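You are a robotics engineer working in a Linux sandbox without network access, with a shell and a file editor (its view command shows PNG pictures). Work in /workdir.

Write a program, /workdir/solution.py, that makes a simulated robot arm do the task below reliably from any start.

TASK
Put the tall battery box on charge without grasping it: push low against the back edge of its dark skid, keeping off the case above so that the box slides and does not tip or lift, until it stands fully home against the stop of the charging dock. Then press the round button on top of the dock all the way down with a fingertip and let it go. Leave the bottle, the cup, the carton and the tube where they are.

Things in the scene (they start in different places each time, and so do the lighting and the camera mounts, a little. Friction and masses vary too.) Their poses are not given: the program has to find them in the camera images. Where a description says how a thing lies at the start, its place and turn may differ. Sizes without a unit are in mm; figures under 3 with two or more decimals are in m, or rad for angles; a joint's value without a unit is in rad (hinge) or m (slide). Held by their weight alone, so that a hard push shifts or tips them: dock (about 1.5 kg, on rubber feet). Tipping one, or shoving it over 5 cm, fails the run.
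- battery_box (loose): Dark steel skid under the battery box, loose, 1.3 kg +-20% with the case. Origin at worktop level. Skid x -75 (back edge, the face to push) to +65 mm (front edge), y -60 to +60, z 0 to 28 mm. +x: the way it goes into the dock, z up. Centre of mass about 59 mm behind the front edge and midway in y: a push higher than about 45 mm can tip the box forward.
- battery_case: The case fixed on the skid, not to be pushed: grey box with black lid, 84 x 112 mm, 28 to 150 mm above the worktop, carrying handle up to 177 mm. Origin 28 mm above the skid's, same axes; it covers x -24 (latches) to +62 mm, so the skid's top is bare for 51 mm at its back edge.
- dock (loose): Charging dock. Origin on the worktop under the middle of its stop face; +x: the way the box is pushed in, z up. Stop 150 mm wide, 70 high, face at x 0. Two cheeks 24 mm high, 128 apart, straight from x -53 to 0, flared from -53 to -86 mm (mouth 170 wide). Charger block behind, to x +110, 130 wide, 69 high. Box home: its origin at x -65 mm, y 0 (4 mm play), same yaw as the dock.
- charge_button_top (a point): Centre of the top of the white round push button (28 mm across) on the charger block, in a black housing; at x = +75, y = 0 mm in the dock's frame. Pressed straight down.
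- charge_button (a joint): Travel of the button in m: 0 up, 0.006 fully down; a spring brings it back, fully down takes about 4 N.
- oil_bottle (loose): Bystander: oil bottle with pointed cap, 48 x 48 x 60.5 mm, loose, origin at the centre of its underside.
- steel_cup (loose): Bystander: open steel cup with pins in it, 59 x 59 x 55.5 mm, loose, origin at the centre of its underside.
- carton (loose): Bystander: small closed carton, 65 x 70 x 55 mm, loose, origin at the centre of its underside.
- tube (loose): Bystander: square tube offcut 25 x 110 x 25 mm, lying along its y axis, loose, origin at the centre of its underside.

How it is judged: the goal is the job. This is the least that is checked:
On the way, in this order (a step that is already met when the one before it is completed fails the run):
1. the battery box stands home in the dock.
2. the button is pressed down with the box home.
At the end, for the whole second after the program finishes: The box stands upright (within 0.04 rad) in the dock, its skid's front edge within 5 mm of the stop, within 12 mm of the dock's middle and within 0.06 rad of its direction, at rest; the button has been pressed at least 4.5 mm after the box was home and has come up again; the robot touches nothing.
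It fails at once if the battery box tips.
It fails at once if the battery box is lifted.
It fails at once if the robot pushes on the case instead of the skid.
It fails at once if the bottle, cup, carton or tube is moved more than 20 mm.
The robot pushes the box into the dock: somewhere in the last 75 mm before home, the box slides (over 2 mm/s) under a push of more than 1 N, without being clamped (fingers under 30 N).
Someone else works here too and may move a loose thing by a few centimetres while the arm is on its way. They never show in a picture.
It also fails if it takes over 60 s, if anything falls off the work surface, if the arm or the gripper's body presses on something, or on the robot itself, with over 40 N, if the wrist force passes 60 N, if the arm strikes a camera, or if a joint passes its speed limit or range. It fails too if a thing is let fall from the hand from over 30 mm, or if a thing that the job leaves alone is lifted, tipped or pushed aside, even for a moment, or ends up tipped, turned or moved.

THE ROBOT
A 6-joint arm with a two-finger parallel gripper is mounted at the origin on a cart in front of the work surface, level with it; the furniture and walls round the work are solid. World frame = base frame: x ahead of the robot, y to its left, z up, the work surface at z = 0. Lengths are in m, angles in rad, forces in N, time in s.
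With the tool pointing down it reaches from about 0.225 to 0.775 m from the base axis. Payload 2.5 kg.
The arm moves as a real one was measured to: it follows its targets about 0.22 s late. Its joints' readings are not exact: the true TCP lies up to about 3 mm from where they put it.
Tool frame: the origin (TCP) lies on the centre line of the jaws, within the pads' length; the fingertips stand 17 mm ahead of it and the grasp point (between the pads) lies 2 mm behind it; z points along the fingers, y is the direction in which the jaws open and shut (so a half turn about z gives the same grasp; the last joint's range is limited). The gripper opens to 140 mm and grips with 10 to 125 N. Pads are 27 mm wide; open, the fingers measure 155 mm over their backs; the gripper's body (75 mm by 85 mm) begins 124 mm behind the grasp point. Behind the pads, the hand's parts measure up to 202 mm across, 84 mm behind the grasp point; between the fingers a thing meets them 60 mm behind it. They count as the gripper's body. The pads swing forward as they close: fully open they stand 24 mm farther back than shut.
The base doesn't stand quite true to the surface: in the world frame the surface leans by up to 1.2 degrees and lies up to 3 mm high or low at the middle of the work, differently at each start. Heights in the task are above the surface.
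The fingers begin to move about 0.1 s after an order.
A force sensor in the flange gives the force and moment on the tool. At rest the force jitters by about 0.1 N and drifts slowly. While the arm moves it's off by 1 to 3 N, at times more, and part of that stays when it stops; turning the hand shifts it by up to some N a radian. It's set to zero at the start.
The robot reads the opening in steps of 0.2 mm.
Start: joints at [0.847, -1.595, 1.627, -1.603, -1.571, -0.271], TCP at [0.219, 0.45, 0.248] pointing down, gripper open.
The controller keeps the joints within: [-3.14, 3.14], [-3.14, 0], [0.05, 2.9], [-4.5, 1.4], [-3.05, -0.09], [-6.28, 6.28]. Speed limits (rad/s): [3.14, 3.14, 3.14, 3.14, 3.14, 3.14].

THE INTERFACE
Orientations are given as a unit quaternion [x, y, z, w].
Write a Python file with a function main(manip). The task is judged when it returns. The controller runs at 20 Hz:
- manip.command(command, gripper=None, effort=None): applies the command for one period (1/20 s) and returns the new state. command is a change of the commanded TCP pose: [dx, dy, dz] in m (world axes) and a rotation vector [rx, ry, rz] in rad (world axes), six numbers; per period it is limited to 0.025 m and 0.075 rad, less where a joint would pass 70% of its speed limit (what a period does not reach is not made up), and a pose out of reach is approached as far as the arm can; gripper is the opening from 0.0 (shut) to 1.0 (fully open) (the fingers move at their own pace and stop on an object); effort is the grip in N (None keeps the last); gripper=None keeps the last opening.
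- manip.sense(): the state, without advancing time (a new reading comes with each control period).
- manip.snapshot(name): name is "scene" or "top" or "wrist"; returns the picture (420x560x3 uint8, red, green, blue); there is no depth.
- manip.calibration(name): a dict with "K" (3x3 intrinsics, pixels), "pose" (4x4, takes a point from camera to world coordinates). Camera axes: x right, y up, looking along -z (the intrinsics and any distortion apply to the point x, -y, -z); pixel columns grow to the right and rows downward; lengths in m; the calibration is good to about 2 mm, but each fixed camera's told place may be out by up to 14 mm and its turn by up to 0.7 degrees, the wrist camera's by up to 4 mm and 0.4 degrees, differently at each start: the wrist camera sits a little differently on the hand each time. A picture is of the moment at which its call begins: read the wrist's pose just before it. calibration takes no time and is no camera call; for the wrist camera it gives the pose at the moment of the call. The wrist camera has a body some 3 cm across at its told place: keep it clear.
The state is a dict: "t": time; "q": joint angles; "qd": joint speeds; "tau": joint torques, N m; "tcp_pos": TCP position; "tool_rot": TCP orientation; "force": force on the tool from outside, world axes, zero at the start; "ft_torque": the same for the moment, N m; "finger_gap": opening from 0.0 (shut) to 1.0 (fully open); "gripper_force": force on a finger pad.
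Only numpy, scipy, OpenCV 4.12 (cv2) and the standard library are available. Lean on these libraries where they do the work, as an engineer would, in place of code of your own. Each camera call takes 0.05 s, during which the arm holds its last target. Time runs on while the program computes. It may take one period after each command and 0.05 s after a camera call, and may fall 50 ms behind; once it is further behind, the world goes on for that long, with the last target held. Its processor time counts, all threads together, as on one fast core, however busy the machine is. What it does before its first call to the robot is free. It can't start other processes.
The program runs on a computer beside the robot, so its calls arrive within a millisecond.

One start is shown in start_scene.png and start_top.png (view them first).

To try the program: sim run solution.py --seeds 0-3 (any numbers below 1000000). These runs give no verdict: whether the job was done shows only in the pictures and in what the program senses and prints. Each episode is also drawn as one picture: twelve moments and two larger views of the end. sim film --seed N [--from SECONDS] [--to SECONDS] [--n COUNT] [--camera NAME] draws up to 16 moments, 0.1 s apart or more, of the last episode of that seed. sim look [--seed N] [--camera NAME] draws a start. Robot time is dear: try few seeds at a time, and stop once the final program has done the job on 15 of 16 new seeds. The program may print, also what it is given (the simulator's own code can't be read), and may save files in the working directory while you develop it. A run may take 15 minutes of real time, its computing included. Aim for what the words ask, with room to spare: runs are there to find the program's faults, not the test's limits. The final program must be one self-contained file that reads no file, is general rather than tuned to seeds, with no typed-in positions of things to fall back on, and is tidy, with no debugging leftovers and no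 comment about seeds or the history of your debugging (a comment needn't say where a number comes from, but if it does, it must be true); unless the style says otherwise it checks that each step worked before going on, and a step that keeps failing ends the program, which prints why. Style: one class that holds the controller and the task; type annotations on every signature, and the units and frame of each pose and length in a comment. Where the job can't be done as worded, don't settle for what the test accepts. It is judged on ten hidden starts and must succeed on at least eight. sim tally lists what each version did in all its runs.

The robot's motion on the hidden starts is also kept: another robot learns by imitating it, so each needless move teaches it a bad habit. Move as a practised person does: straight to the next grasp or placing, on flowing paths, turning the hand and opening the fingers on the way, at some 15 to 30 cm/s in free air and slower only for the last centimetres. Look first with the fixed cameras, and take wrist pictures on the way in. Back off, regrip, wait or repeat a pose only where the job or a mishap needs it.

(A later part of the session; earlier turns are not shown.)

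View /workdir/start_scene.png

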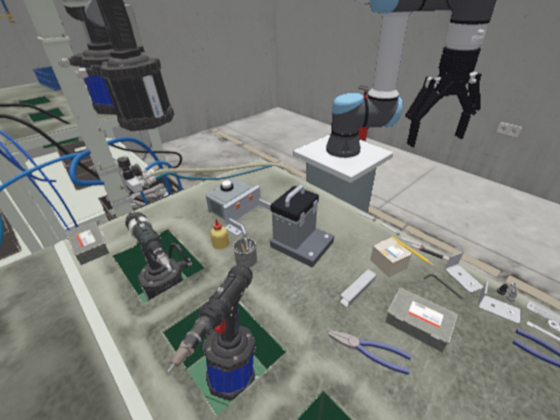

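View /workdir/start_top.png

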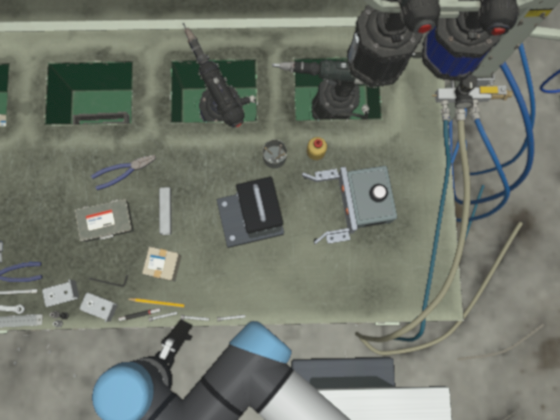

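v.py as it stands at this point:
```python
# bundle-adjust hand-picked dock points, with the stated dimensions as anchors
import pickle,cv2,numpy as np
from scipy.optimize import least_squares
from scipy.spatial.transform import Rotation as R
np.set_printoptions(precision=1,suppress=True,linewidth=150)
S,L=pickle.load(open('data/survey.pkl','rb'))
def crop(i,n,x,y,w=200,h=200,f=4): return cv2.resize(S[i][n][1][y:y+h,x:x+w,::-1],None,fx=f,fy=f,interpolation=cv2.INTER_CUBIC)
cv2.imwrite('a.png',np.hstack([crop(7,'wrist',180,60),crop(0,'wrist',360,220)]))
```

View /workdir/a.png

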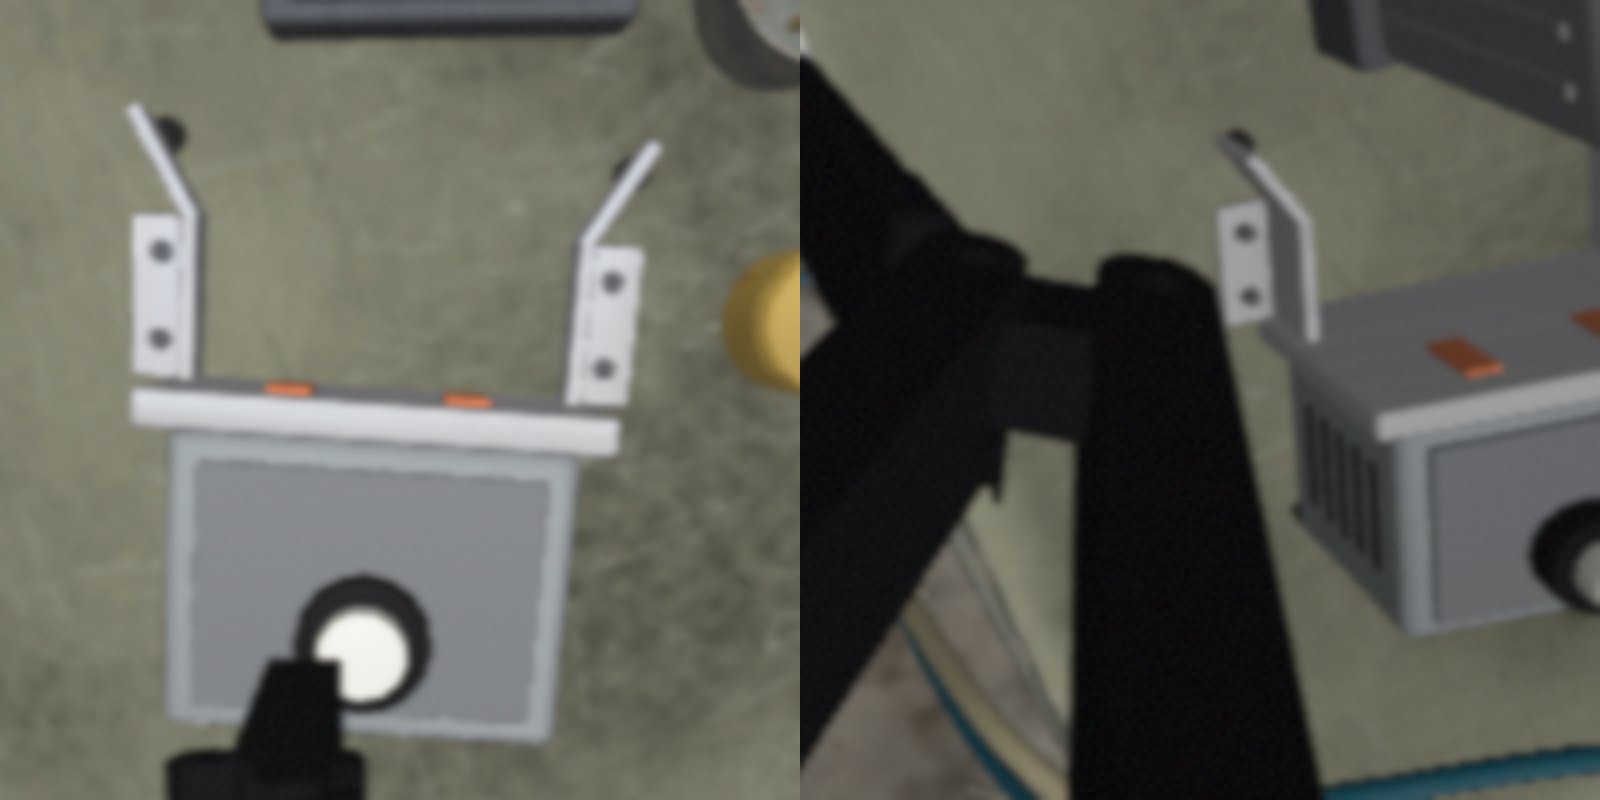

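```bash
cd /workdir; cat > v.py <<'E'
import pickle,cv2,numpy as np
from scipy.optimize import least_squares
from scipy.spatial.transform import Rotation as R
np.set_printoptions(precision=1,suppress=True,linewidth=150)
S,L=pickle.load(open('data/survey.pkl','rb'))
off={7:(180,60,0,0,4,'wrist'),0:(360,220,800,0,4,'wrist'),8:(170,20,0,0,4,'wrist'),9:(200,20,800,0,4,'wrist'),4:(195,150,800,1000,8,'scene')}
names=dict(st=10.5,h1=-44,h2=-14,hy=78,hz=3,bz=88,oz=77,fx=-54,fy=88,fx2=-2,by=63,bx=108,kz=67,ky=66,kx=-53,tx=-86,ty=87,cz=24,ox=75)
def obs(g):
    g=type('G',(),g)
    return [((0,-75,70),{8:(38,438),9:(972,713),7:(132,389),0:(1377,416)}),((g.st,-75,70),{8:(37,488),9:(1002,744),7:(131,422),0:(1380,442)}),
    ((0,75,70),{8:(723,485),9:(1446,281),7:(619,421)}),((g.st,75,70),{8:(719,535),9:(1476,316),7:(617,456)}),
    ((g.h1,-g.hy,g.hz),{8:(101,272),9:(883,573),7:(161,250),0:(1245,232)}),((g.h2,-g.hy,g.hz),{8:(101,392),9:(956,649),7:(160,339),0:(1250,296)}),
    ((g.h1,g.hy,g.hz),{8:(704,315),9:(1297,181),7:(613,282),4:(1222,1568)}),((g.h2,g.hy,g.hz),{8:(691,433),9:(1367,268),7:(604,369),4:(1191,1529)}),
    ((75,0,g.bz),{8:(361,815),9:(1420,753),7:(361,657),4:(1267,1183)}),((g.ox,0,g.oz),{8:(364,797),9:(1405,738),7:(362,644)}),
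    ((g.fx,-g.fy,g.hz),{8:(66,224),9:(834,563),7:(134,214),0:(1217,208)}),((g.fx,g.fy,g.hz),{8:(745,271),9:(1295,122),7:(643,249)}),
    ((g.fx2,-g.fy,g.hz),{7:(133,373),0:(1226,326),9:(964,699)}),((g.fx2,g.fy,g.hz),{7:(627,405),9:(1421,280),4:(1157,1522)}),
    ((g.bx,-g.by,g.kz),{8:(100,902),9:(1288,975),7:(166,719),0:(1408,636)}),((g.bx,g.by,g.kz),{8:(623,934),7:(551,744)}),
    ((g.kx,-g.ky,g.cz),{8:(133,212),9:(880,514),7:(189,211),0:(1304,221)}),((g.kx,g.ky,g.cz),{8:(674,250),9:(1239,163),7:(589,240)}),
    ((g.tx,-g.ty,g.cz),{8:(50,60),7:(132,104),0:(1251,156)}),((g.tx,g.ty,g.cz),{8:(771,113),7:(657,144)})]
def res(v):
    g=dict(zip(names,v)); p=v[len(names):]; out=[]
    for X,o in obs(g):
        W=R.from_rotvec(p[3:6]).apply(X)/1e3+p[:3]
        for i,(u,w) in o.items():
            x,y,a,b,f,n=off[i]; c=S[i][n][0]; T=c['pose']; e=p[6:12] if n=='wrist' else p[12:18]
            q=R.from_rotvec(e[3:]).inv().apply(T[:3,:3].T@(W-T[:3,3])-e[:3])*[1,-1,-1]; q=c['K']@(q/q[2])
            out+=[(q[0]-(x+(u-a)/f-.5))/.3,(q[1]-(y+(w-b)/f-.5))/.3]
    return np.r_[out,p[6:12]/np.repeat([.002,.004],3),p[12:]/np.repeat([.008,.007],3)]
r=least_squares(res,np.r_[list(names.values()),.52,.1,0,0,0,-1.8,np.zeros(12)],x_scale='jac')
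print({k:round(float(a),1) for k,a in zip(names,r.x)}, r.x[len(names):]*1e3, np.std(r.fun))
E
python3 v.py
```

```text
{'st': 10.6, 'h1': -43.4, 'h2': -13.0, 'hy': 79.7, 'hz': 4.0, 'bz': 89.5, 'oz': 79.6, 'fx': -55.0, 'fy': 89.0, 'fx2': -0.5, 'by': 63.9, 'bx': 108.5, 'kz': 64.0, 'ky': 66.4, 'kx': -55.2, 'tx': -87.6, 'ty': 86.2, 'cz': 23.6, 'ox': 73.5} [  520.3   109.5     0.6     5.3     8.  -1809.7    -2.      2.2     0.8     2.7    -4.    -10.4    -4.     -6.8     1.9    -3.2     4.     -0.7] 0.936342792148659
```

```bash
cd /workdir; cat > solution.py <<'E'
"""Push the battery box into its charging dock, then press the dock's button.

Seeing: edge models of the box, the dock and the finger pads are fitted to the pictures of all
three cameras. One Kalman filter holds the poses, the lean of the worktop and the mounting errors.
Pushing: two spread fingertips bear on the skid's back edge, so that the box follows the hand,
and a short look-ahead steers it between the cheeks. The stop and the button are found by force.

Units are m, rad, s and N; picture coordinates are in pixels. Frames:
  world  the robot's base: x ahead, y left, z up
  box    on the worktop under the skid: x the way it goes into the dock, z up
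  dock   on the worktop under the middle of the stop face: x the way the box goes in, z up
  tool   at the TCP: z along the fingers, y across the jaws; -x is the way the hand pushes
A "flat pose" is (x, y, yaw); a "hand pose" is (x, y, z, heading) of the TCP in the world frame,
with the fingers pointing down and heading the yaw of the tool's -x axis.
"""
from collections.abc import Callable, Sequence
from itertools import product
from typing import Any

import cv2
import numpy as np
from scipy.interpolate import BSpline
from scipy.optimize import lsq_linear
from scipy.spatial import KDTree
from scipy.spatial.transform import Rotation

Array = np.ndarray
View = dict[str, Any]  # a picture, with its camera's calibration and the robot's state

# The things, m.
SKID_BACK, SKID_FRONT, SKID_SIDE, SKID_TOP = -0.075, 0.065, 0.060, 0.028  # box frame
MASS_CENTRE = 0.006                                                       # x, box frame
BOLTS = np.array([[-0.059, -0.042, 0.029], [-0.059, 0.042, 0.029]])       # box frame
BUTTON = np.array([0.075, 0.0, 0.090])                                    # its top, dock frame
BUTTON_TRAVEL = 0.006

# The hand, m, tool frame.
STROKE, PAD_HALF_WIDTH, PAD_THICKNESS = 0.140, 0.0135, 0.0075
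PUSH_OPENING = 0.6                      # share of the stroke
TIP_SHUT, TIP_SPREAD = 0.017, 0.010     # z of the fingertips: shut, and at PUSH_OPENING

# Motion.
PERIOD = 0.05                           # s
TICK = 1.5 * PERIOD                     # s per command when a picture follows every second one
AIR_SPEED, PUSH_SPEED, TOUCH_SPEED = 0.25, 0.08, 0.012    # m/s
ACCELERATION = 0.5                      # m/s^2
PUSH_HEIGHT = 0.012                     # m, fingertips above the worktop
STANDOFF = 0.010                        # m, between pads and skid as the hand comes down
CROSSING_HEIGHT = 0.225                 # m, TCP above the worktop when passing over the handle
ATTEMPTS = 3

# The belief vector: flat poses in the world frame; the worktop's height (m) at the middle of the
# work and its two slopes; each camera's shift (m) and turn (rad) in its own frame.
SLOT = {"box": slice(0, 3), "dock": slice(3, 6), "worktop": slice(6, 9),
        "top": slice(9, 15), "scene": slice(15, 21), "wrist": slice(21, 27)}
UNKNOWN_POSE = np.array([0.05, 0.05, 0.3])
PRIOR_SPREAD = np.r_[UNKNOWN_POSE, UNKNOWN_POSE, 0.002, 0.009, 0.009,
                     np.repeat([0.008, 0.007, 0.008, 0.007, 0.0023, 0.004], 3)]

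# Weights on (red, green, blue) under which a face is brighter than what lies around it.
LIGHT = np.array([1.0, 1.0, 1.0]) / 3
DARK = -LIGHT
DARK_ON_BENCH = np.array([0.0, -1.5, 0.7])
LIGHT_ON_BENCH = np.array([0.0, -0.5, 1.3])
ALWAYS, SIDE_SEEN, SIDE_HIDDEN = 0, 1, -1   # an edge may show only with or without the wall under it


def line(start: Sequence[float], end: Sequence[float], colour: Array, when: int = ALWAYS,
         spacing: float = 0.008) -> Array:
    """Samples (point, tangent, colour, when) along an edge with its face on the left; m."""
    span = np.subtract(end, start)
    length = np.linalg.norm(span)
    count = max(2, round(length / spacing))
    points = start + np.outer((np.arange(count) + 1) / (count + 1), span)
    return np.c_[points, np.tile(np.r_[span / length, colour, when], (count, 1))]


def rectangle(x: Sequence[float], y: Sequence[float], z: float, colour: Array,
              when: int = ALWAYS, sides: Sequence[int] = (0, 1, 2, 3)) -> Array:
    """Edge samples round a level rectangle (m); sides 0 to 3 face -y, +x, +y and -x."""
    corners = [(x[0], y[0], z), (x[1], y[0], z), (x[1], y[1], z), (x[0], y[1], z)]
    return np.vstack([line(corners[i], corners[(i + 1) % 4], colour, when) for i in sides])


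def circle(centre: Sequence[float], radius: float, colour: Array, count: int,
           when: int = ALWAYS) -> Array:
    """Edge samples round a level circle (m)."""
    angle = np.linspace(0, 2 * np.pi, count, endpoint=False)
    cos, sin, zero = np.cos(angle), np.sin(angle), np.zeros(count)
    return np.c_[centre + radius * np.c_[cos, sin, zero], -sin, cos, zero,
                 np.tile(np.r_[colour, when], (count, 1))]


def prism(start: Array, end: Array, across: Array, through: Array) -> Array:
    """The 4x4 map from the cube [-1, 1]^3 to a bar with the two given half-width vectors (m)."""
    return np.r_[np.c_[(end - start) / 2, across, through, (start + end) / 2], [[0, 0, 0, 1]]]


def block(x: Sequence[float], y: Sequence[float], z: Sequence[float]) -> Array:
    """The 4x4 map from the cube [-1, 1]^3 to the block with these limits (m)."""
    low, high = np.array([x, y, z]).T
    solid = np.diag(np.r_[(high - low) / 2, 1])
    solid[:3, 3] = (low + high) / 2
    return solid


def pad_edges() -> Array:
    """Edge samples of the two fingertips at PUSH_OPENING as the wrist camera sees them; tool frame."""
    x, y, z = PAD_HALF_WIDTH, PUSH_OPENING * STROKE / 2, TIP_SPREAD
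    outer = y + PAD_THICKNESS
    edges = [((-x, -y, z), (x, -y, z)), ((x, -y, z), (x, -outer, z)),
             ((x, y, z), (-x, y, z)), ((x, outer, z), (x, y, z))]
    return np.vstack([line(a, b, DARK, spacing=0.0025) for a, b in edges])


SKID = ((SKID_BACK, SKID_FRONT), (-SKID_SIDE, SKID_SIDE))
EDGES = {  # each in its own frame, m
    "box": np.vstack([
        *(circle(bolt, 0.006, LIGHT, 16) for bolt in BOLTS),
        rectangle(*SKID, 0.0, DARK, SIDE_SEEN),
        rectangle(*SKID, SKID_TOP, DARK_ON_BENCH, SIDE_HIDDEN),
        rectangle(*SKID, SKID_TOP, LIGHT, SIDE_SEEN, sides=[3]),
        rectangle((-0.022, 0.062), (-0.056, 0.056), 0.147, DARK, SIDE_HIDDEN),     # lid
    ]),
    "dock": np.vstack([
        circle(BUTTON, 0.014, LIGHT, 24),
        circle(BUTTON - [0, 0, 0.010], 0.022, DARK, 24, SIDE_HIDDEN),              # housing
        rectangle((0.0, 0.0105), (-0.075, 0.075), 0.070, LIGHT),                   # stop
        rectangle((0.012, 0.110), (-0.065, 0.065), 0.066, LIGHT_ON_BENCH, SIDE_HIDDEN, (0, 1, 2)),
        rectangle((-0.055, 0.0), (0.070, 0.089), 0.004, LIGHT, sides=(2, 3)),      # cheeks' feet
        rectangle((-0.055, 0.0), (-0.089, -0.070), 0.004, LIGHT, sides=(0, 3)),
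        *(circle((x, y, 0.004), 0.004, DARK, 4) for x in (-0.043, -0.013) for y in (-0.08, 0.08)),
    ]),
    "pads": pad_edges(),
}
SOLIDS = {  # what can hide an edge; each in its own frame, m
    "box": [block(*SKID, (0.0, SKID_TOP - 0.001)),
            block((-0.022, 0.062), (-0.056, 0.056), (SKID_TOP, 0.149)),
            block((0.013, 0.027), (-0.042, 0.042), (0.149, 0.178))],
    "dock": [block((0.0, 0.110), (-0.066, 0.066), (0.0, 0.066)),
             block((-0.002, 0.012), (-0.077, 0.077), (0.0, 0.070)),
             block((0.061, 0.089), (-0.014, 0.014), (0.066, 0.090)),
             block((-0.055, 0.0), (0.063, 0.070), (0.0, 0.025)),
             block((-0.055, 0.0), (-0.070, -0.063), (0.0, 0.025))],
}


def wrap(angle: float) -> float:
    return (angle + np.pi) % (2 * np.pi) - np.pi


def compose(base: Array, local: Sequence[float]) -> Array:
    """A flat pose given in the frame `base`, expressed in the frame that `base` is given in."""
    cos, sin = np.cos(base[2]), np.sin(base[2])
    return base + [cos * local[0] - sin * local[1], sin * local[0] + cos * local[1], local[2]]


def relative(base: Array, pose: Array) -> Array:
    """The flat pose `pose` expressed in the frame `base`."""
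    cos, sin = np.cos(base[2]), np.sin(base[2])
    x, y, yaw = pose - base
    return np.array([cos * x + sin * y, cos * y - sin * x, wrap(yaw)])


def flat(hand: Array) -> Array:
    """The flat pose of a hand pose."""
    return hand[[0, 1, 3]]


def rigid(position: Array, rotation: Rotation) -> Array:
    matrix = np.eye(4)
    matrix[:3, :3], matrix[:3, 3] = rotation.as_matrix(), position
    return matrix


def transform(matrix: Array, points: Array) -> Array:
    return points @ np.swapaxes(matrix[..., :3, :3], -1, -2) + matrix[..., None, :3, 3]


def tool_frame(state: dict[str, Any]) -> Array:
    """4x4, tool to world."""
    return rigid(state["tcp_pos"], Rotation.from_quat(state["tool_rot"]))


def hand_pose(state: dict[str, Any]) -> Array:
    tool = tool_frame(state)
    return np.r_[tool[:3, 3], np.arctan2(-tool[1, 0], -tool[0, 0])]


def robot_solids(state: dict[str, Any]) -> list[Array]:
    """Bars round the fingers, the hand, the wrist and the forearm; world frame, m."""
    x, y, z = np.eye(3)
    inner = state["finger_gap"] * STROKE / 2
    tip = TIP_SHUT - 0.024 * state["finger_gap"] ** 2
    parts = [block((-0.042, 0.042), (-0.048, 0.048), (-0.38, -0.120))]
    for side in (y, -y):
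        knuckle = side * (inner + 0.022) + z * (tip - 0.062)
        parts += [prism(side * (inner + 0.004) + z * (tip + 0.003),
                        side * (inner + 0.006) + z * (tip - 0.066), 0.017 * x, 0.007 * y),
                  prism(knuckle, side * 0.028 - 0.135 * z, 0.022 * x, 0.024 * y)]
    pan, lift = state["q"][:2]
    out, left = np.array([[np.cos(pan), np.sin(pan), 0], [-np.sin(pan), np.cos(pan), 0]])
    elbow = 0.425 * (np.cos(lift) * out - np.sin(lift) * z) + 0.1625 * z
    bend = state["tcp_pos"] + 0.32 * z - 0.10 * out
    wrist = bend - 0.133 * left
    return [*(tool_frame(state) @ part for part in parts),
            prism(elbow, wrist, 0.05 * left, 0.05 * z),
            prism(wrist - 0.06 * left, bend + 0.07 * left, 0.055 * out, 0.055 * z),
            prism(bend, bend + 0.15 * out, 0.05 * left, 0.055 * z)]


def hidden(points: Array, eye: Array, solids: Sequence[Array]) -> Array:
    """Which points have a solid between them and the eye; all in the world frame, m."""
    to_cube = np.linalg.inv(solids)
    sight = eye - points
    near = transform(to_cube, points + 0.007 * sight / np.linalg.norm(sight, axis=1)[:, None])
    ray = transform(to_cube, eye[None]) - near + 1e-12
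    limits = np.stack([(-1 - near) / ray, (1 - near) / ray])
    enter, leave = limits.min(0).max(-1), limits.max(0).min(-1)
    return ((enter < leave) & (leave > 0) & (enter < 1)).any(0)


def project(view: View, points: Array) -> Array:
    """Pixels of points given in the camera's frame (m)."""
    depth = np.maximum(-points[..., 2:], 0.01)
    return points[..., :2] * [1, -1] / depth * np.diag(view["K"])[:2] + view["K"][:2, 2]


def project_edges(view: View, to_camera: Array, edges: Array) -> tuple[Array, Array]:
    """Pixels of edge samples, and unit normals in the picture that point into their faces."""
    pixels = project(view, transform(to_camera, edges[:, :3]))
    along = project(view, transform(to_camera, edges[:, :3] + 0.001 * edges[:, 3:6])) - pixels
    return pixels, along[..., ::-1] * [1, -1] / np.linalg.norm(along, axis=-1, keepdims=True)


def shade(view: View, pixels: Array, edges: Array) -> Array:
    """The picture at pixels (rows x samples x 2), weighted by each sample's colour."""
    colours = cv2.remap(view["image"], pixels.astype(np.float32), None, cv2.INTER_LINEAR,
                        borderMode=cv2.BORDER_REPLICATE)
    return np.einsum("rsc,sc->rs", colours, edges[:, 6:9])


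def find_edges(view: View, pixels: Array, normals: Array, edges: Array,
               reach: float) -> tuple[Array, Array]:
    """How far (pixels) along each normal the picture's edge lies, and whether there is one."""
    steps = np.arange(-reach - 1.5, reach + 1.6, 0.5)
    profile = shade(view, pixels + steps[:, None, None] * normals, edges)
    rise, steps = (profile[4:] - profile[:-4]) / 2, steps[2:-2]
    before, here, after = rise[:-2], rise[1:-1], rise[2:]
    peaks = (here >= before) & (here > after) & (here > 3.0)
    merit = peaks * np.sqrt(np.abs(here)) / (1 + (steps[1:-1, None] / reach) ** 2)
    best = merit.argmax(0), np.arange(len(edges))
    bend = np.minimum(before[best] - 2 * here[best] + after[best], -1e-6)
    found = peaks[best]
    return found * (steps[1:-1][best[0]] + 0.25 * (before[best] - after[best]) / bend), found


def steer(error: Array) -> Array:
    """The box's motion (forward, sideways, turn) per metre pushed, in its own frame.

    `error` is the flat pose of the middle of its front edge in the dock frame. The choice at each
    step ahead is the slant of the push and the place where its line crosses the back edge. While
    the one stays inside the pads' friction cone and the other between the fingers, the box
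    follows the hand.
    """
    count, step, gyration = 12, 0.012, 0.07     # steps ahead; m each; m, of the skid's friction
    slant, offset = 0.45, 0.040                 # bounds: sideways per forward; m from the middle
    turn = np.array([(SKID_BACK - MASS_CENTRE) * slant, -offset]) / gyration ** 2
    drift = np.array([slant, 0.0])
    total = step * np.tril(np.ones((count, count)))
    yaw = np.kron(total, turn)
    side = (np.kron(total, drift + (SKID_FRONT - MASS_CENTRE) * turn)
            + (total - step / 2 * np.eye(count)) @ yaw)
    ahead = total.sum(1)
    side_weight = np.interp(error[0] + ahead, [-0.11, -0.06], [40.0, 400.0])
    yaw_weight = np.interp(error[0] + ahead, [-0.07, -0.02], [1.0, 25.0])
    plan = lsq_linear(
        np.r_[side_weight[:, None] * side, yaw_weight[:, None] * yaw, np.eye(2 * count)],
        -np.r_[side_weight * (error[1] + ahead * np.sin(error[2])), yaw_weight * error[2],
               np.zeros(2 * count)], bounds=(-1, 1), method="bvls").x[:2]
    return np.array([1.0, drift @ plan - MASS_CENTRE * turn @ plan, turn @ plan])


class BatteryCharger:
    """The controller and the task."""

    def __init__(self, manip: Any) -> None:
        self.manip = manip
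        self.state = manip.sense()
        self.target = hand_pose(self.state)     # the commanded hand pose, world frame
        self.ticks = 0
        self.belief = np.zeros(len(PRIOR_SPREAD))
        self.covariance = np.diag(PRIOR_SPREAD ** 2)
        self.middle = np.zeros(2)               # of the work: (x, y), world frame, m
        self.seen: dict[tuple[str, str], float] = {}    # (camera, thing) -> time of the last fit
        self.carried: Array | None = None       # the box's flat pose in the hand's, while pushing

    # Seeing

    def pose(self, thing: str) -> Array:
        """Flat pose, world frame."""
        return self.belief[SLOT[thing]].copy()

    def worktop(self, xy: Array) -> float:
        """The worktop's z (m) at a place in the world frame."""
        return self.belief[SLOT["worktop"]] @ np.r_[1, xy - self.middle]

    def frames(self, poses: Array, belief: Array) -> Array:
        """4x4 maps into the world frame for things that stand at these flat poses."""
        height, *slope = belief[SLOT["worktop"]]
        lean = cv2.Rodrigues(np.array([slope[1], -slope[0], 0.0]))[0]
        cos, sin = np.cos(poses[..., 2:]), np.sin(poses[..., 2:])
        frames = np.zeros((*poses.shape[:-1], 4, 4))
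        frames[..., :3, 0] = cos * lean[:, 0] + sin * lean[:, 1]
        frames[..., :3, 1] = cos * lean[:, 1] - sin * lean[:, 0]
        frames[..., :3, 2] = lean[:, 2]
        frames[..., :2, 3] = poses[..., :2]
        frames[..., 2, 3] = height + (poses[..., :2] - self.middle) @ slope
        frames[..., 3, 3] = 1
        return frames

    def frame(self, view: View, thing: str, belief: Array) -> Array:
        """4x4, from a thing's frame to the world frame."""
        if thing == "pads":
            return tool_frame(view["state"])
        return self.frames(belief[SLOT[thing]], belief)

    def camera(self, view: View, belief: Array) -> Array:
        """4x4, camera to world, with the mounting error taken out."""
        error = belief[SLOT[view["name"]]]
        return view["pose"] @ rigid(error[:3], Rotation.from_rotvec(error[3:]))

    def to_camera(self, view: View, thing: str, belief: Array) -> Array:
        """4x4, from a thing's frame to the camera's."""
        return np.linalg.solve(self.camera(view, belief), self.frame(view, thing, belief))

    def snap(self, name: str) -> View:
        view = {"name": name, "state": self.manip.sense(), **self.manip.calibration(name)}
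        view["image"] = cv2.GaussianBlur(self.manip.snapshot(name).astype(np.float32), (3, 3), 0.6)
        self.state = self.manip.sense()
        return view

    def visible_edges(self, view: View, thing: str, belief: Array) -> Array:
        """The thing's edge samples that the camera should see."""
        edges = EDGES[thing]
        if thing == "pads":
            return edges
        frame, camera = self.frame(view, thing, belief), self.camera(view, belief)
        sight = np.linalg.solve(frame, camera)[:3, 3] - edges[:, :3]
        side_seen = np.sign(sight[:, 0] * edges[:, 4] - sight[:, 1] * edges[:, 3])
        points = transform(frame, edges[:, :3])
        pixels = project(view, transform(np.linalg.inv(camera), points))
        inside = ((pixels > 4) & (pixels < np.array(view["image"].shape[1::-1]) - 5)).all(1)
        solids = robot_solids(view["state"]) + [
            self.frame(view, name, belief) @ solid for name in SOLIDS for solid in SOLIDS[name]]
        return edges[(edges[:, 9] * side_seen >= 0) & inside & ~hidden(points, camera[:3, 3], solids)]

    def best_pose(self, view: View, thing: str, poses: Array, edges: Array) -> Array:
        """Of many flat poses (world frame), the one whose edges show the most contrast."""
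        to_camera = np.linalg.inv(self.camera(view, self.belief)) @ self.frames(poses, self.belief)
        inward = np.cross([0, 0, 0.003], edges[:, 3:6])
        inner, outer = (shade(view, project(view, transform(to_camera, edges[:, :3] + shift)), edges)
                        for shift in (inward, -inward))
        return poses[np.clip(inner - outer, -10, 25).sum(1).argmax()]

    def fit(self, view: View, thing: str, guess: Array,
            covariance: Array) -> tuple[float, Array, Array]:
        """Iterated Kalman update from `guess`: (share of edges matched, belief, covariance)."""
        edges = self.visible_edges(view, thing, guess)
        if len(edges) < 20:
            return 0.0, self.belief, self.covariance
        belief, prior = guess.copy(), np.linalg.inv(covariance)
        to_camera = self.to_camera(view, thing, belief)
        pixels, normals = project_edges(view, to_camera, edges)
        nudged = np.array([self.to_camera(view, thing, belief + nudge)
                           for nudge in 1e-5 * np.eye(len(belief))])
        motion = (project(view, transform(nudged, edges[:, :3])) - pixels) / 1e-5
        jacobian = (motion * normals).sum(-1).T
        wide = max(3.0, round(0.007 * view["K"][0, 0] / -to_camera[2, 3]))
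        for reach in (wide, 2.5, 2.0):
            pixels, normals = project_edges(view, self.to_camera(view, thing, belief), edges)
            offset, found = find_edges(view, pixels, normals, edges, reach)
            miss = offset
            for tolerance in (reach, reach / 2, reach / 4):
                weight = found / (1 + (miss / tolerance) ** 2)
                information = prior + jacobian.T * weight @ jacobian
                change = np.linalg.solve(
                    information, jacobian.T @ (weight * offset) + prior @ (self.belief - belief))
                miss = offset - jacobian @ change
            belief += change
        return np.mean(found & (np.abs(miss) < 1.0)), belief, np.linalg.inv(information)

    def loosened(self, thing: str, spread: Array) -> Array:
        """The covariance, allowing for a further move of the thing by about `spread`."""
        covariance = self.covariance.copy()
        covariance[SLOT[thing], SLOT[thing]] += np.diag(np.square(spread))
        return covariance

    def track(self, view: View, thing: str) -> None:
        """Update the belief from one picture; search nearby if the thing isn't where it was."""
        covariance = self.covariance
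        if thing != "pads":
            pushed = thing == "box" and self.carried is not None
            covariance = self.loosened(thing, np.array([1, 1, 10]) * (0.0015 if pushed else 0.0003))
        match, belief, updated = self.fit(view, thing, self.belief, covariance)
        if match < 0.75 and thing != "pads" and self.carried is None:
            edges = self.visible_edges(view, thing, self.belief)
            if len(edges) < 30:
                return
            shifts = np.arange(-0.055, 0.056, 0.005)
            grid = np.array(list(product(shifts, shifts, np.arange(-0.24, 0.25, 0.08))))
            guess = self.belief.copy()
            guess[SLOT[thing]] = self.best_pose(view, thing, self.pose(thing) + grid,
                                                edges[::len(edges) // 40 + 1])
            found = self.fit(view, thing, guess, covariance)
            jump = found[1] - self.belief
            if found[0] < 0.75 or jump @ np.linalg.solve(covariance, jump) > 16:
                found = self.fit(view, thing, guess, self.loosened(thing, UNKNOWN_POSE))
            match, belief, updated = found
        if match >= 0.75:
            self.belief, self.covariance = belief, updated
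            self.seen[view["name"], thing] = view["state"]["t"]

    def look(self, name: str) -> None:
        """Take a picture and learn from it."""
        view = self.snap(name)
        if self.carried is not None:
            hand = flat(hand_pose(view["state"]))
            if relative(hand, self.pose("box"))[0] < self.carried[0]:
                self.belief[SLOT["box"]] = compose(hand, self.carried)
        if name == "wrist" and abs(view["state"]["finger_gap"] - PUSH_OPENING) < 0.005:
            self.track(view, "pads")
        for thing in ("box", "dock"):
            self.track(view, thing)

    def spots(self, view: View, radius: float, height: float, count: int) -> Array:
        """The clearest light spots of this radius (m), as (x, y) in the world frame at that height."""
        camera = self.camera(view, self.belief)
        size = 0.6 * radius * view["K"][0, 0] / (camera[2, 3] - height)
        grey = view["image"].min(2)
        response = cv2.GaussianBlur(grey, (0, 0), size) - cv2.GaussianBlur(grey, (0, 0), 1.6 * size)
        rows, columns = np.nonzero(response == cv2.dilate(response, np.ones((7, 7))))
        best = np.argsort(-response[rows, columns])[:count]
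        rays = np.c_[columns, rows, np.ones(len(rows))][best] @ np.linalg.inv(view["K"]).T
        rays = rays * [1, -1, -1] @ camera[:3, :3].T
        return camera[:2, 3] + rays[:, :2] * (height - camera[2, 3]) / rays[:, 2:]

    def find_things(self) -> bool:
        """Find the dock by its button and the box by its pair of bolts, anywhere in the top view."""
        view = self.snap("top")
        docks = np.array([compose(np.r_[button, yaw], -BUTTON * [1, 1, 0])
                          for button in self.spots(view, 0.014, BUTTON[2], 12)
                          for yaw in np.arange(-np.pi, np.pi, 0.04)])
        spots = self.spots(view, 0.006, BOLTS[0, 2], 400)
        spacing = BOLTS[1, 1] - BOLTS[0, 1]
        pairs = KDTree(spots).query_pairs(spacing + 0.005, output_type="ndarray")
        boxes = np.array([compose(np.r_[a, np.arctan2(a[0] - b[0], b[1] - a[1])], -BOLTS[0] * [1, 1, 0])
                          for a, b in spots[np.r_[pairs, pairs[:, ::-1]]]
                          if np.linalg.norm(b - a) > spacing - 0.005]).reshape(-1, 3)
        if not len(boxes):
            return False
        for thing, poses in (("dock", docks), ("box", boxes)):
            edges = EDGES[thing][EDGES[thing][:, 9] != SIDE_SEEN]
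            self.belief[SLOT[thing]] = self.best_pose(view, thing, poses, edges[::2])
        self.middle = (self.pose("box") + self.pose("dock"))[:2] / 2
        for thing in ("box", "dock"):
            self.track(view, thing)
        return ("top", "box") in self.seen and ("top", "dock") in self.seen
E
cat > dev.py <<'E'
import pickle,cv2,numpy as np,time,solution as so
np.set_printoptions(precision=4,suppress=True,linewidth=170)
class Fake:
    def __init__(s,d): s.d=d
    def sense(s): return s.d['state']
    def calibration(s,n): return s.d[n][0]
    def snapshot(s,n): return s.d[n][1]
def draw(c,view,things=('box','dock'),f=3):
    im=cv2.resize(view['image'][:,:,::-1].astype('u1'),None,fx=f,fy=f,interpolation=cv2.INTER_CUBIC); allp=[]
    for t in things:
        e=c.visible_edges(view,t,c.belief)
        if not len(e): continue
        p,n=so.project_edges(view,c.to_camera(view,t,c.belief),e); o,fd=so.find_edges(view,p,n,e,2.)
        for q,nn,oo,ff in zip(p,n,o,fd):
            col=(0,255,0) if ff and abs(oo)<.5 else (0,255,255) if ff and abs(oo)<1 else (0,0,255)
            cv2.circle(im,tuple(np.round(((q+.5)*f-.5)*16).astype(int)),20,col,-1,cv2.LINE_AA,4)
        allp.append(p)
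    m=np.vstack(allp).mean(0) if allp else np.array([280,210]); h=int(np.clip(m[1]*f-280,0,420*f-560)); w=int(np.clip(m[0]*f-280,0,560*f-560))
    return im[h:h+560,w:w+560]
def spy(c,log):
    fit=c.fit
    def f(view,thing,g,cov):
        r=fit(view,thing,g,cov); log.append('%s:%.2f/%d'%(thing,r[0],len(c.visible_edges(view,thing,g)))); return r
    c.fit=f
def sheet(ims,n,name):
    ims=ims+[np.zeros_like(ims[0])]*(-len(ims)%n)
    cv2.imwrite(name,np.vstack([np.hstack(ims[i:i+n]) for i in range(0,len(ims),n)]))
E
cat > t1.py <<'E'
from dev import *
S,L=pickle.load(open('data/survey.pkl','rb'))
so.PUSH_OPENING=.55; so.TIP_SPREAD=.0113; so.EDGES['pads']=so.pad_edges()
m=Fake(S[0]); c=so.BatteryCharger(m); log=[]; spy(c,log)
t=time.process_time(); print(c.find_things(),time.process_time()-t,log,c.belief[:9])
ims=[]
for i,d in enumerate(S):
    m.d=d
    for n in ('top','scene','wrist'):
        log.clear(); t=time.process_time(); c.look(n); print(i,n,'%.3f'%(time.process_time()-t),log,c.belief[:9])
        ims.append(draw(c,c.snap(n),('box','dock','pads') if n=='wrist' and 0<i<6 else ('box','dock')))
print(c.belief[9:].reshape(3,6))
sheet(ims[:12],3,'a.png'); sheet(ims[12:15]+ims[18:27],3,'b.png')
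E
OMP_NUM_THREADS=1 OPENBLAS_NUM_THREADS=1 python3 t1.py
```

View /workdir/a.png

```text
True 0.30923899899999996 ['box:0.97/109', 'dock:1.00/141'] [ 0.5828  0.2773 -1.7433  0.5278  0.1023 -1.8233 -0.0001 -0.0028  0.0088]
0 top 0.023 ['box:0.98/124', 'dock:1.00/141'] [ 0.5827  0.2759 -1.7428  0.5278  0.1012 -1.8235 -0.     -0.003   0.0107]
0 scene 0.136 ['box:0.38/98', 'box:1.00/98', 'dock:0.89/111'] [ 0.5683  0.2784 -1.7399  0.5145  0.1036 -1.8199  0.0001 -0.0063  0.0139]
0 wrist 0.028 ['box:0.97/62', 'dock:0.90/42'] [ 0.5734  0.2818 -1.7275  0.5203  0.1064 -1.8109 -0.0004 -0.004   0.0144]
1 top 0.028 ['box:0.96/56', 'dock:1.00/123'] [ 0.5734  0.2818 -1.7293  0.5202  0.1064 -1.8127 -0.0004 -0.0041  0.0143]
1 scene 0.028 ['box:1.00/97', 'dock:0.89/111'] [ 0.5732  0.2818 -1.7307  0.5202  0.1065 -1.8135 -0.0004 -0.0042  0.0146]
1 wrist 0.028 ['pads:1.00/28', 'box:1.00/77', 'dock:0.00/0'] [ 0.5718  0.2838 -1.7304  0.519   0.1093 -1.8162 -0.0017 -0.0027  0.0162]
2 top 0.026 ['box:0.00/9', 'dock:1.00/77'] [ 0.5719  0.2838 -1.7304  0.5191  0.1093 -1.8168 -0.0017 -0.0028  0.0163]
2 scene 0.033 ['box:1.00/91', 'dock:0.87/111'] [ 0.5718  0.2838 -1.732   0.5191  0.1093 -1.8175 -0.0017 -0.0031  0.0164]
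2 wrist 0.033 ['pads:1.00/28', 'box:0.93/56', 'dock:0.00/0'] [ 0.5717  0.2837 -1.7308  0.5191  0.1094 -1.8174 -0.0014 -0.0027  0.0163]
3 top 0.027 ['box:0.00/4', 'dock:1.00/89'] [ 0.5717  0.2837 -1.7309  0.5191  0.1093 -1.8182 -0.0015 -0.0028  0.0165]
3 scene 0.033 ['box:1.00/72', 'dock:0.87/111'] [ 0.5716  0.2837 -1.7319  0.5192  0.1094 -1.8188 -0.0015 -0.0031  0.0166]
3 wrist 0.024 ['pads:1.00/28', 'box:0.00/12', 'dock:0.00/0'] [ 0.5716  0.2837 -1.7319  0.5192  0.1094 -1.8187 -0.0016 -0.003   0.0165]
4 top 0.017 ['box:0.00/2', 'dock:1.00/91'] [ 0.5716  0.2837 -1.7319  0.5192  0.1093 -1.8191 -0.0016 -0.0032  0.0166]
4 scene 0.021 ['box:0.98/43', 'dock:0.87/111'] [ 0.5715  0.2837 -1.7326  0.5193  0.1094 -1.8197 -0.0016 -0.0033  0.0166]
4 wrist 0.015 ['pads:1.00/28', 'box:0.00/0', 'dock:0.00/0'] [ 0.5715  0.2837 -1.7325  0.5193  0.1094 -1.8196 -0.0016 -0.0033  0.0166]
5 top 0.031 ['box:0.00/13', 'dock:1.00/68'] [ 0.5715  0.2837 -1.7325  0.5193  0.1094 -1.8192 -0.0016 -0.0033  0.0167]
5 scene 0.038 ['box:1.00/91', 'dock:0.88/111'] [ 0.5716  0.2838 -1.7341  0.5193  0.1094 -1.8199 -0.0016 -0.0035  0.0167]
5 wrist 0.034 ['pads:1.00/28', 'box:1.00/70', 'dock:0.00/0'] [ 0.5713  0.2838 -1.7309  0.5194  0.1095 -1.8194 -0.0013 -0.0032  0.0167]
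6 top 0.027 ['box:1.00/76', 'dock:0.00/0'] [ 0.5714  0.2839 -1.7326  0.5192  0.1095 -1.8192 -0.0012 -0.003   0.017 ]
6 scene 0.037 ['box:1.00/98', 'dock:0.87/111'] [ 0.5715  0.2839 -1.7339  0.5193  0.1095 -1.8197 -0.0012 -0.0032  0.017 ]
6 wrist 0.026 ['box:0.97/109', 'dock:0.00/13'] [ 0.5721  0.2851 -1.7312  0.5198  0.1102 -1.8194 -0.0013 -0.003   0.0144]
7 top 0.026 ['box:0.98/124', 'dock:0.99/79'] [ 0.5722  0.285  -1.7312  0.5194  0.11   -1.8169 -0.0013 -0.003   0.0144]
7 scene 0.024 ['box:1.00/97', 'dock:0.88/111'] [ 0.5721  0.2849 -1.7321  0.5195  0.11   -1.8172 -0.0013 -0.003   0.0144]
7 wrist 0.027 ['box:1.00/21', 'dock:0.93/122'] [ 0.5724  0.2856 -1.7306  0.5195  0.1103 -1.8132 -0.0014 -0.0031  0.0158]
8 top 0.033 ['box:0.98/124', 'dock:1.00/82'] [ 0.5723  0.2854 -1.7304  0.5194  0.1102 -1.8132 -0.0014 -0.003   0.0158]
8 scene 0.033 ['box:1.00/97', 'dock:0.87/111'] [ 0.5722  0.2853 -1.7314  0.5195  0.1102 -1.8136 -0.0014 -0.0031  0.0158]
8 wrist 0.018 ['box:0.00/15', 'dock:0.89/120'] [ 0.5723  0.2855 -1.7309  0.5198  0.1102 -1.8118 -0.0017 -0.0025  0.017 ]
9 top 0.033 ['box:0.98/124', 'dock:1.00/46'] [ 0.5724  0.2855 -1.7304  0.5198  0.1101 -1.8118 -0.0017 -0.0023  0.0172]
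9 scene 0.033 ['box:1.00/97', 'dock:0.89/111'] [ 0.5723  0.2854 -1.7313  0.5198  0.1102 -1.8126 -0.0017 -0.0024  0.0171]
9 wrist 0.032 ['box:1.00/22', 'dock:0.87/147'] [ 0.5731  0.2869 -1.7295  0.5202  0.111  -1.813  -0.0013 -0.0011  0.0193]
[[ 0.0011 -0.0098 -0.0002  0.002   0.0024  0.0114]
 [-0.0005 -0.0069  0.009  -0.0054  0.006   0.0005]
 [-0.0021  0.0028 -0.002   0.0043 -0.003  -0.0106]]
```

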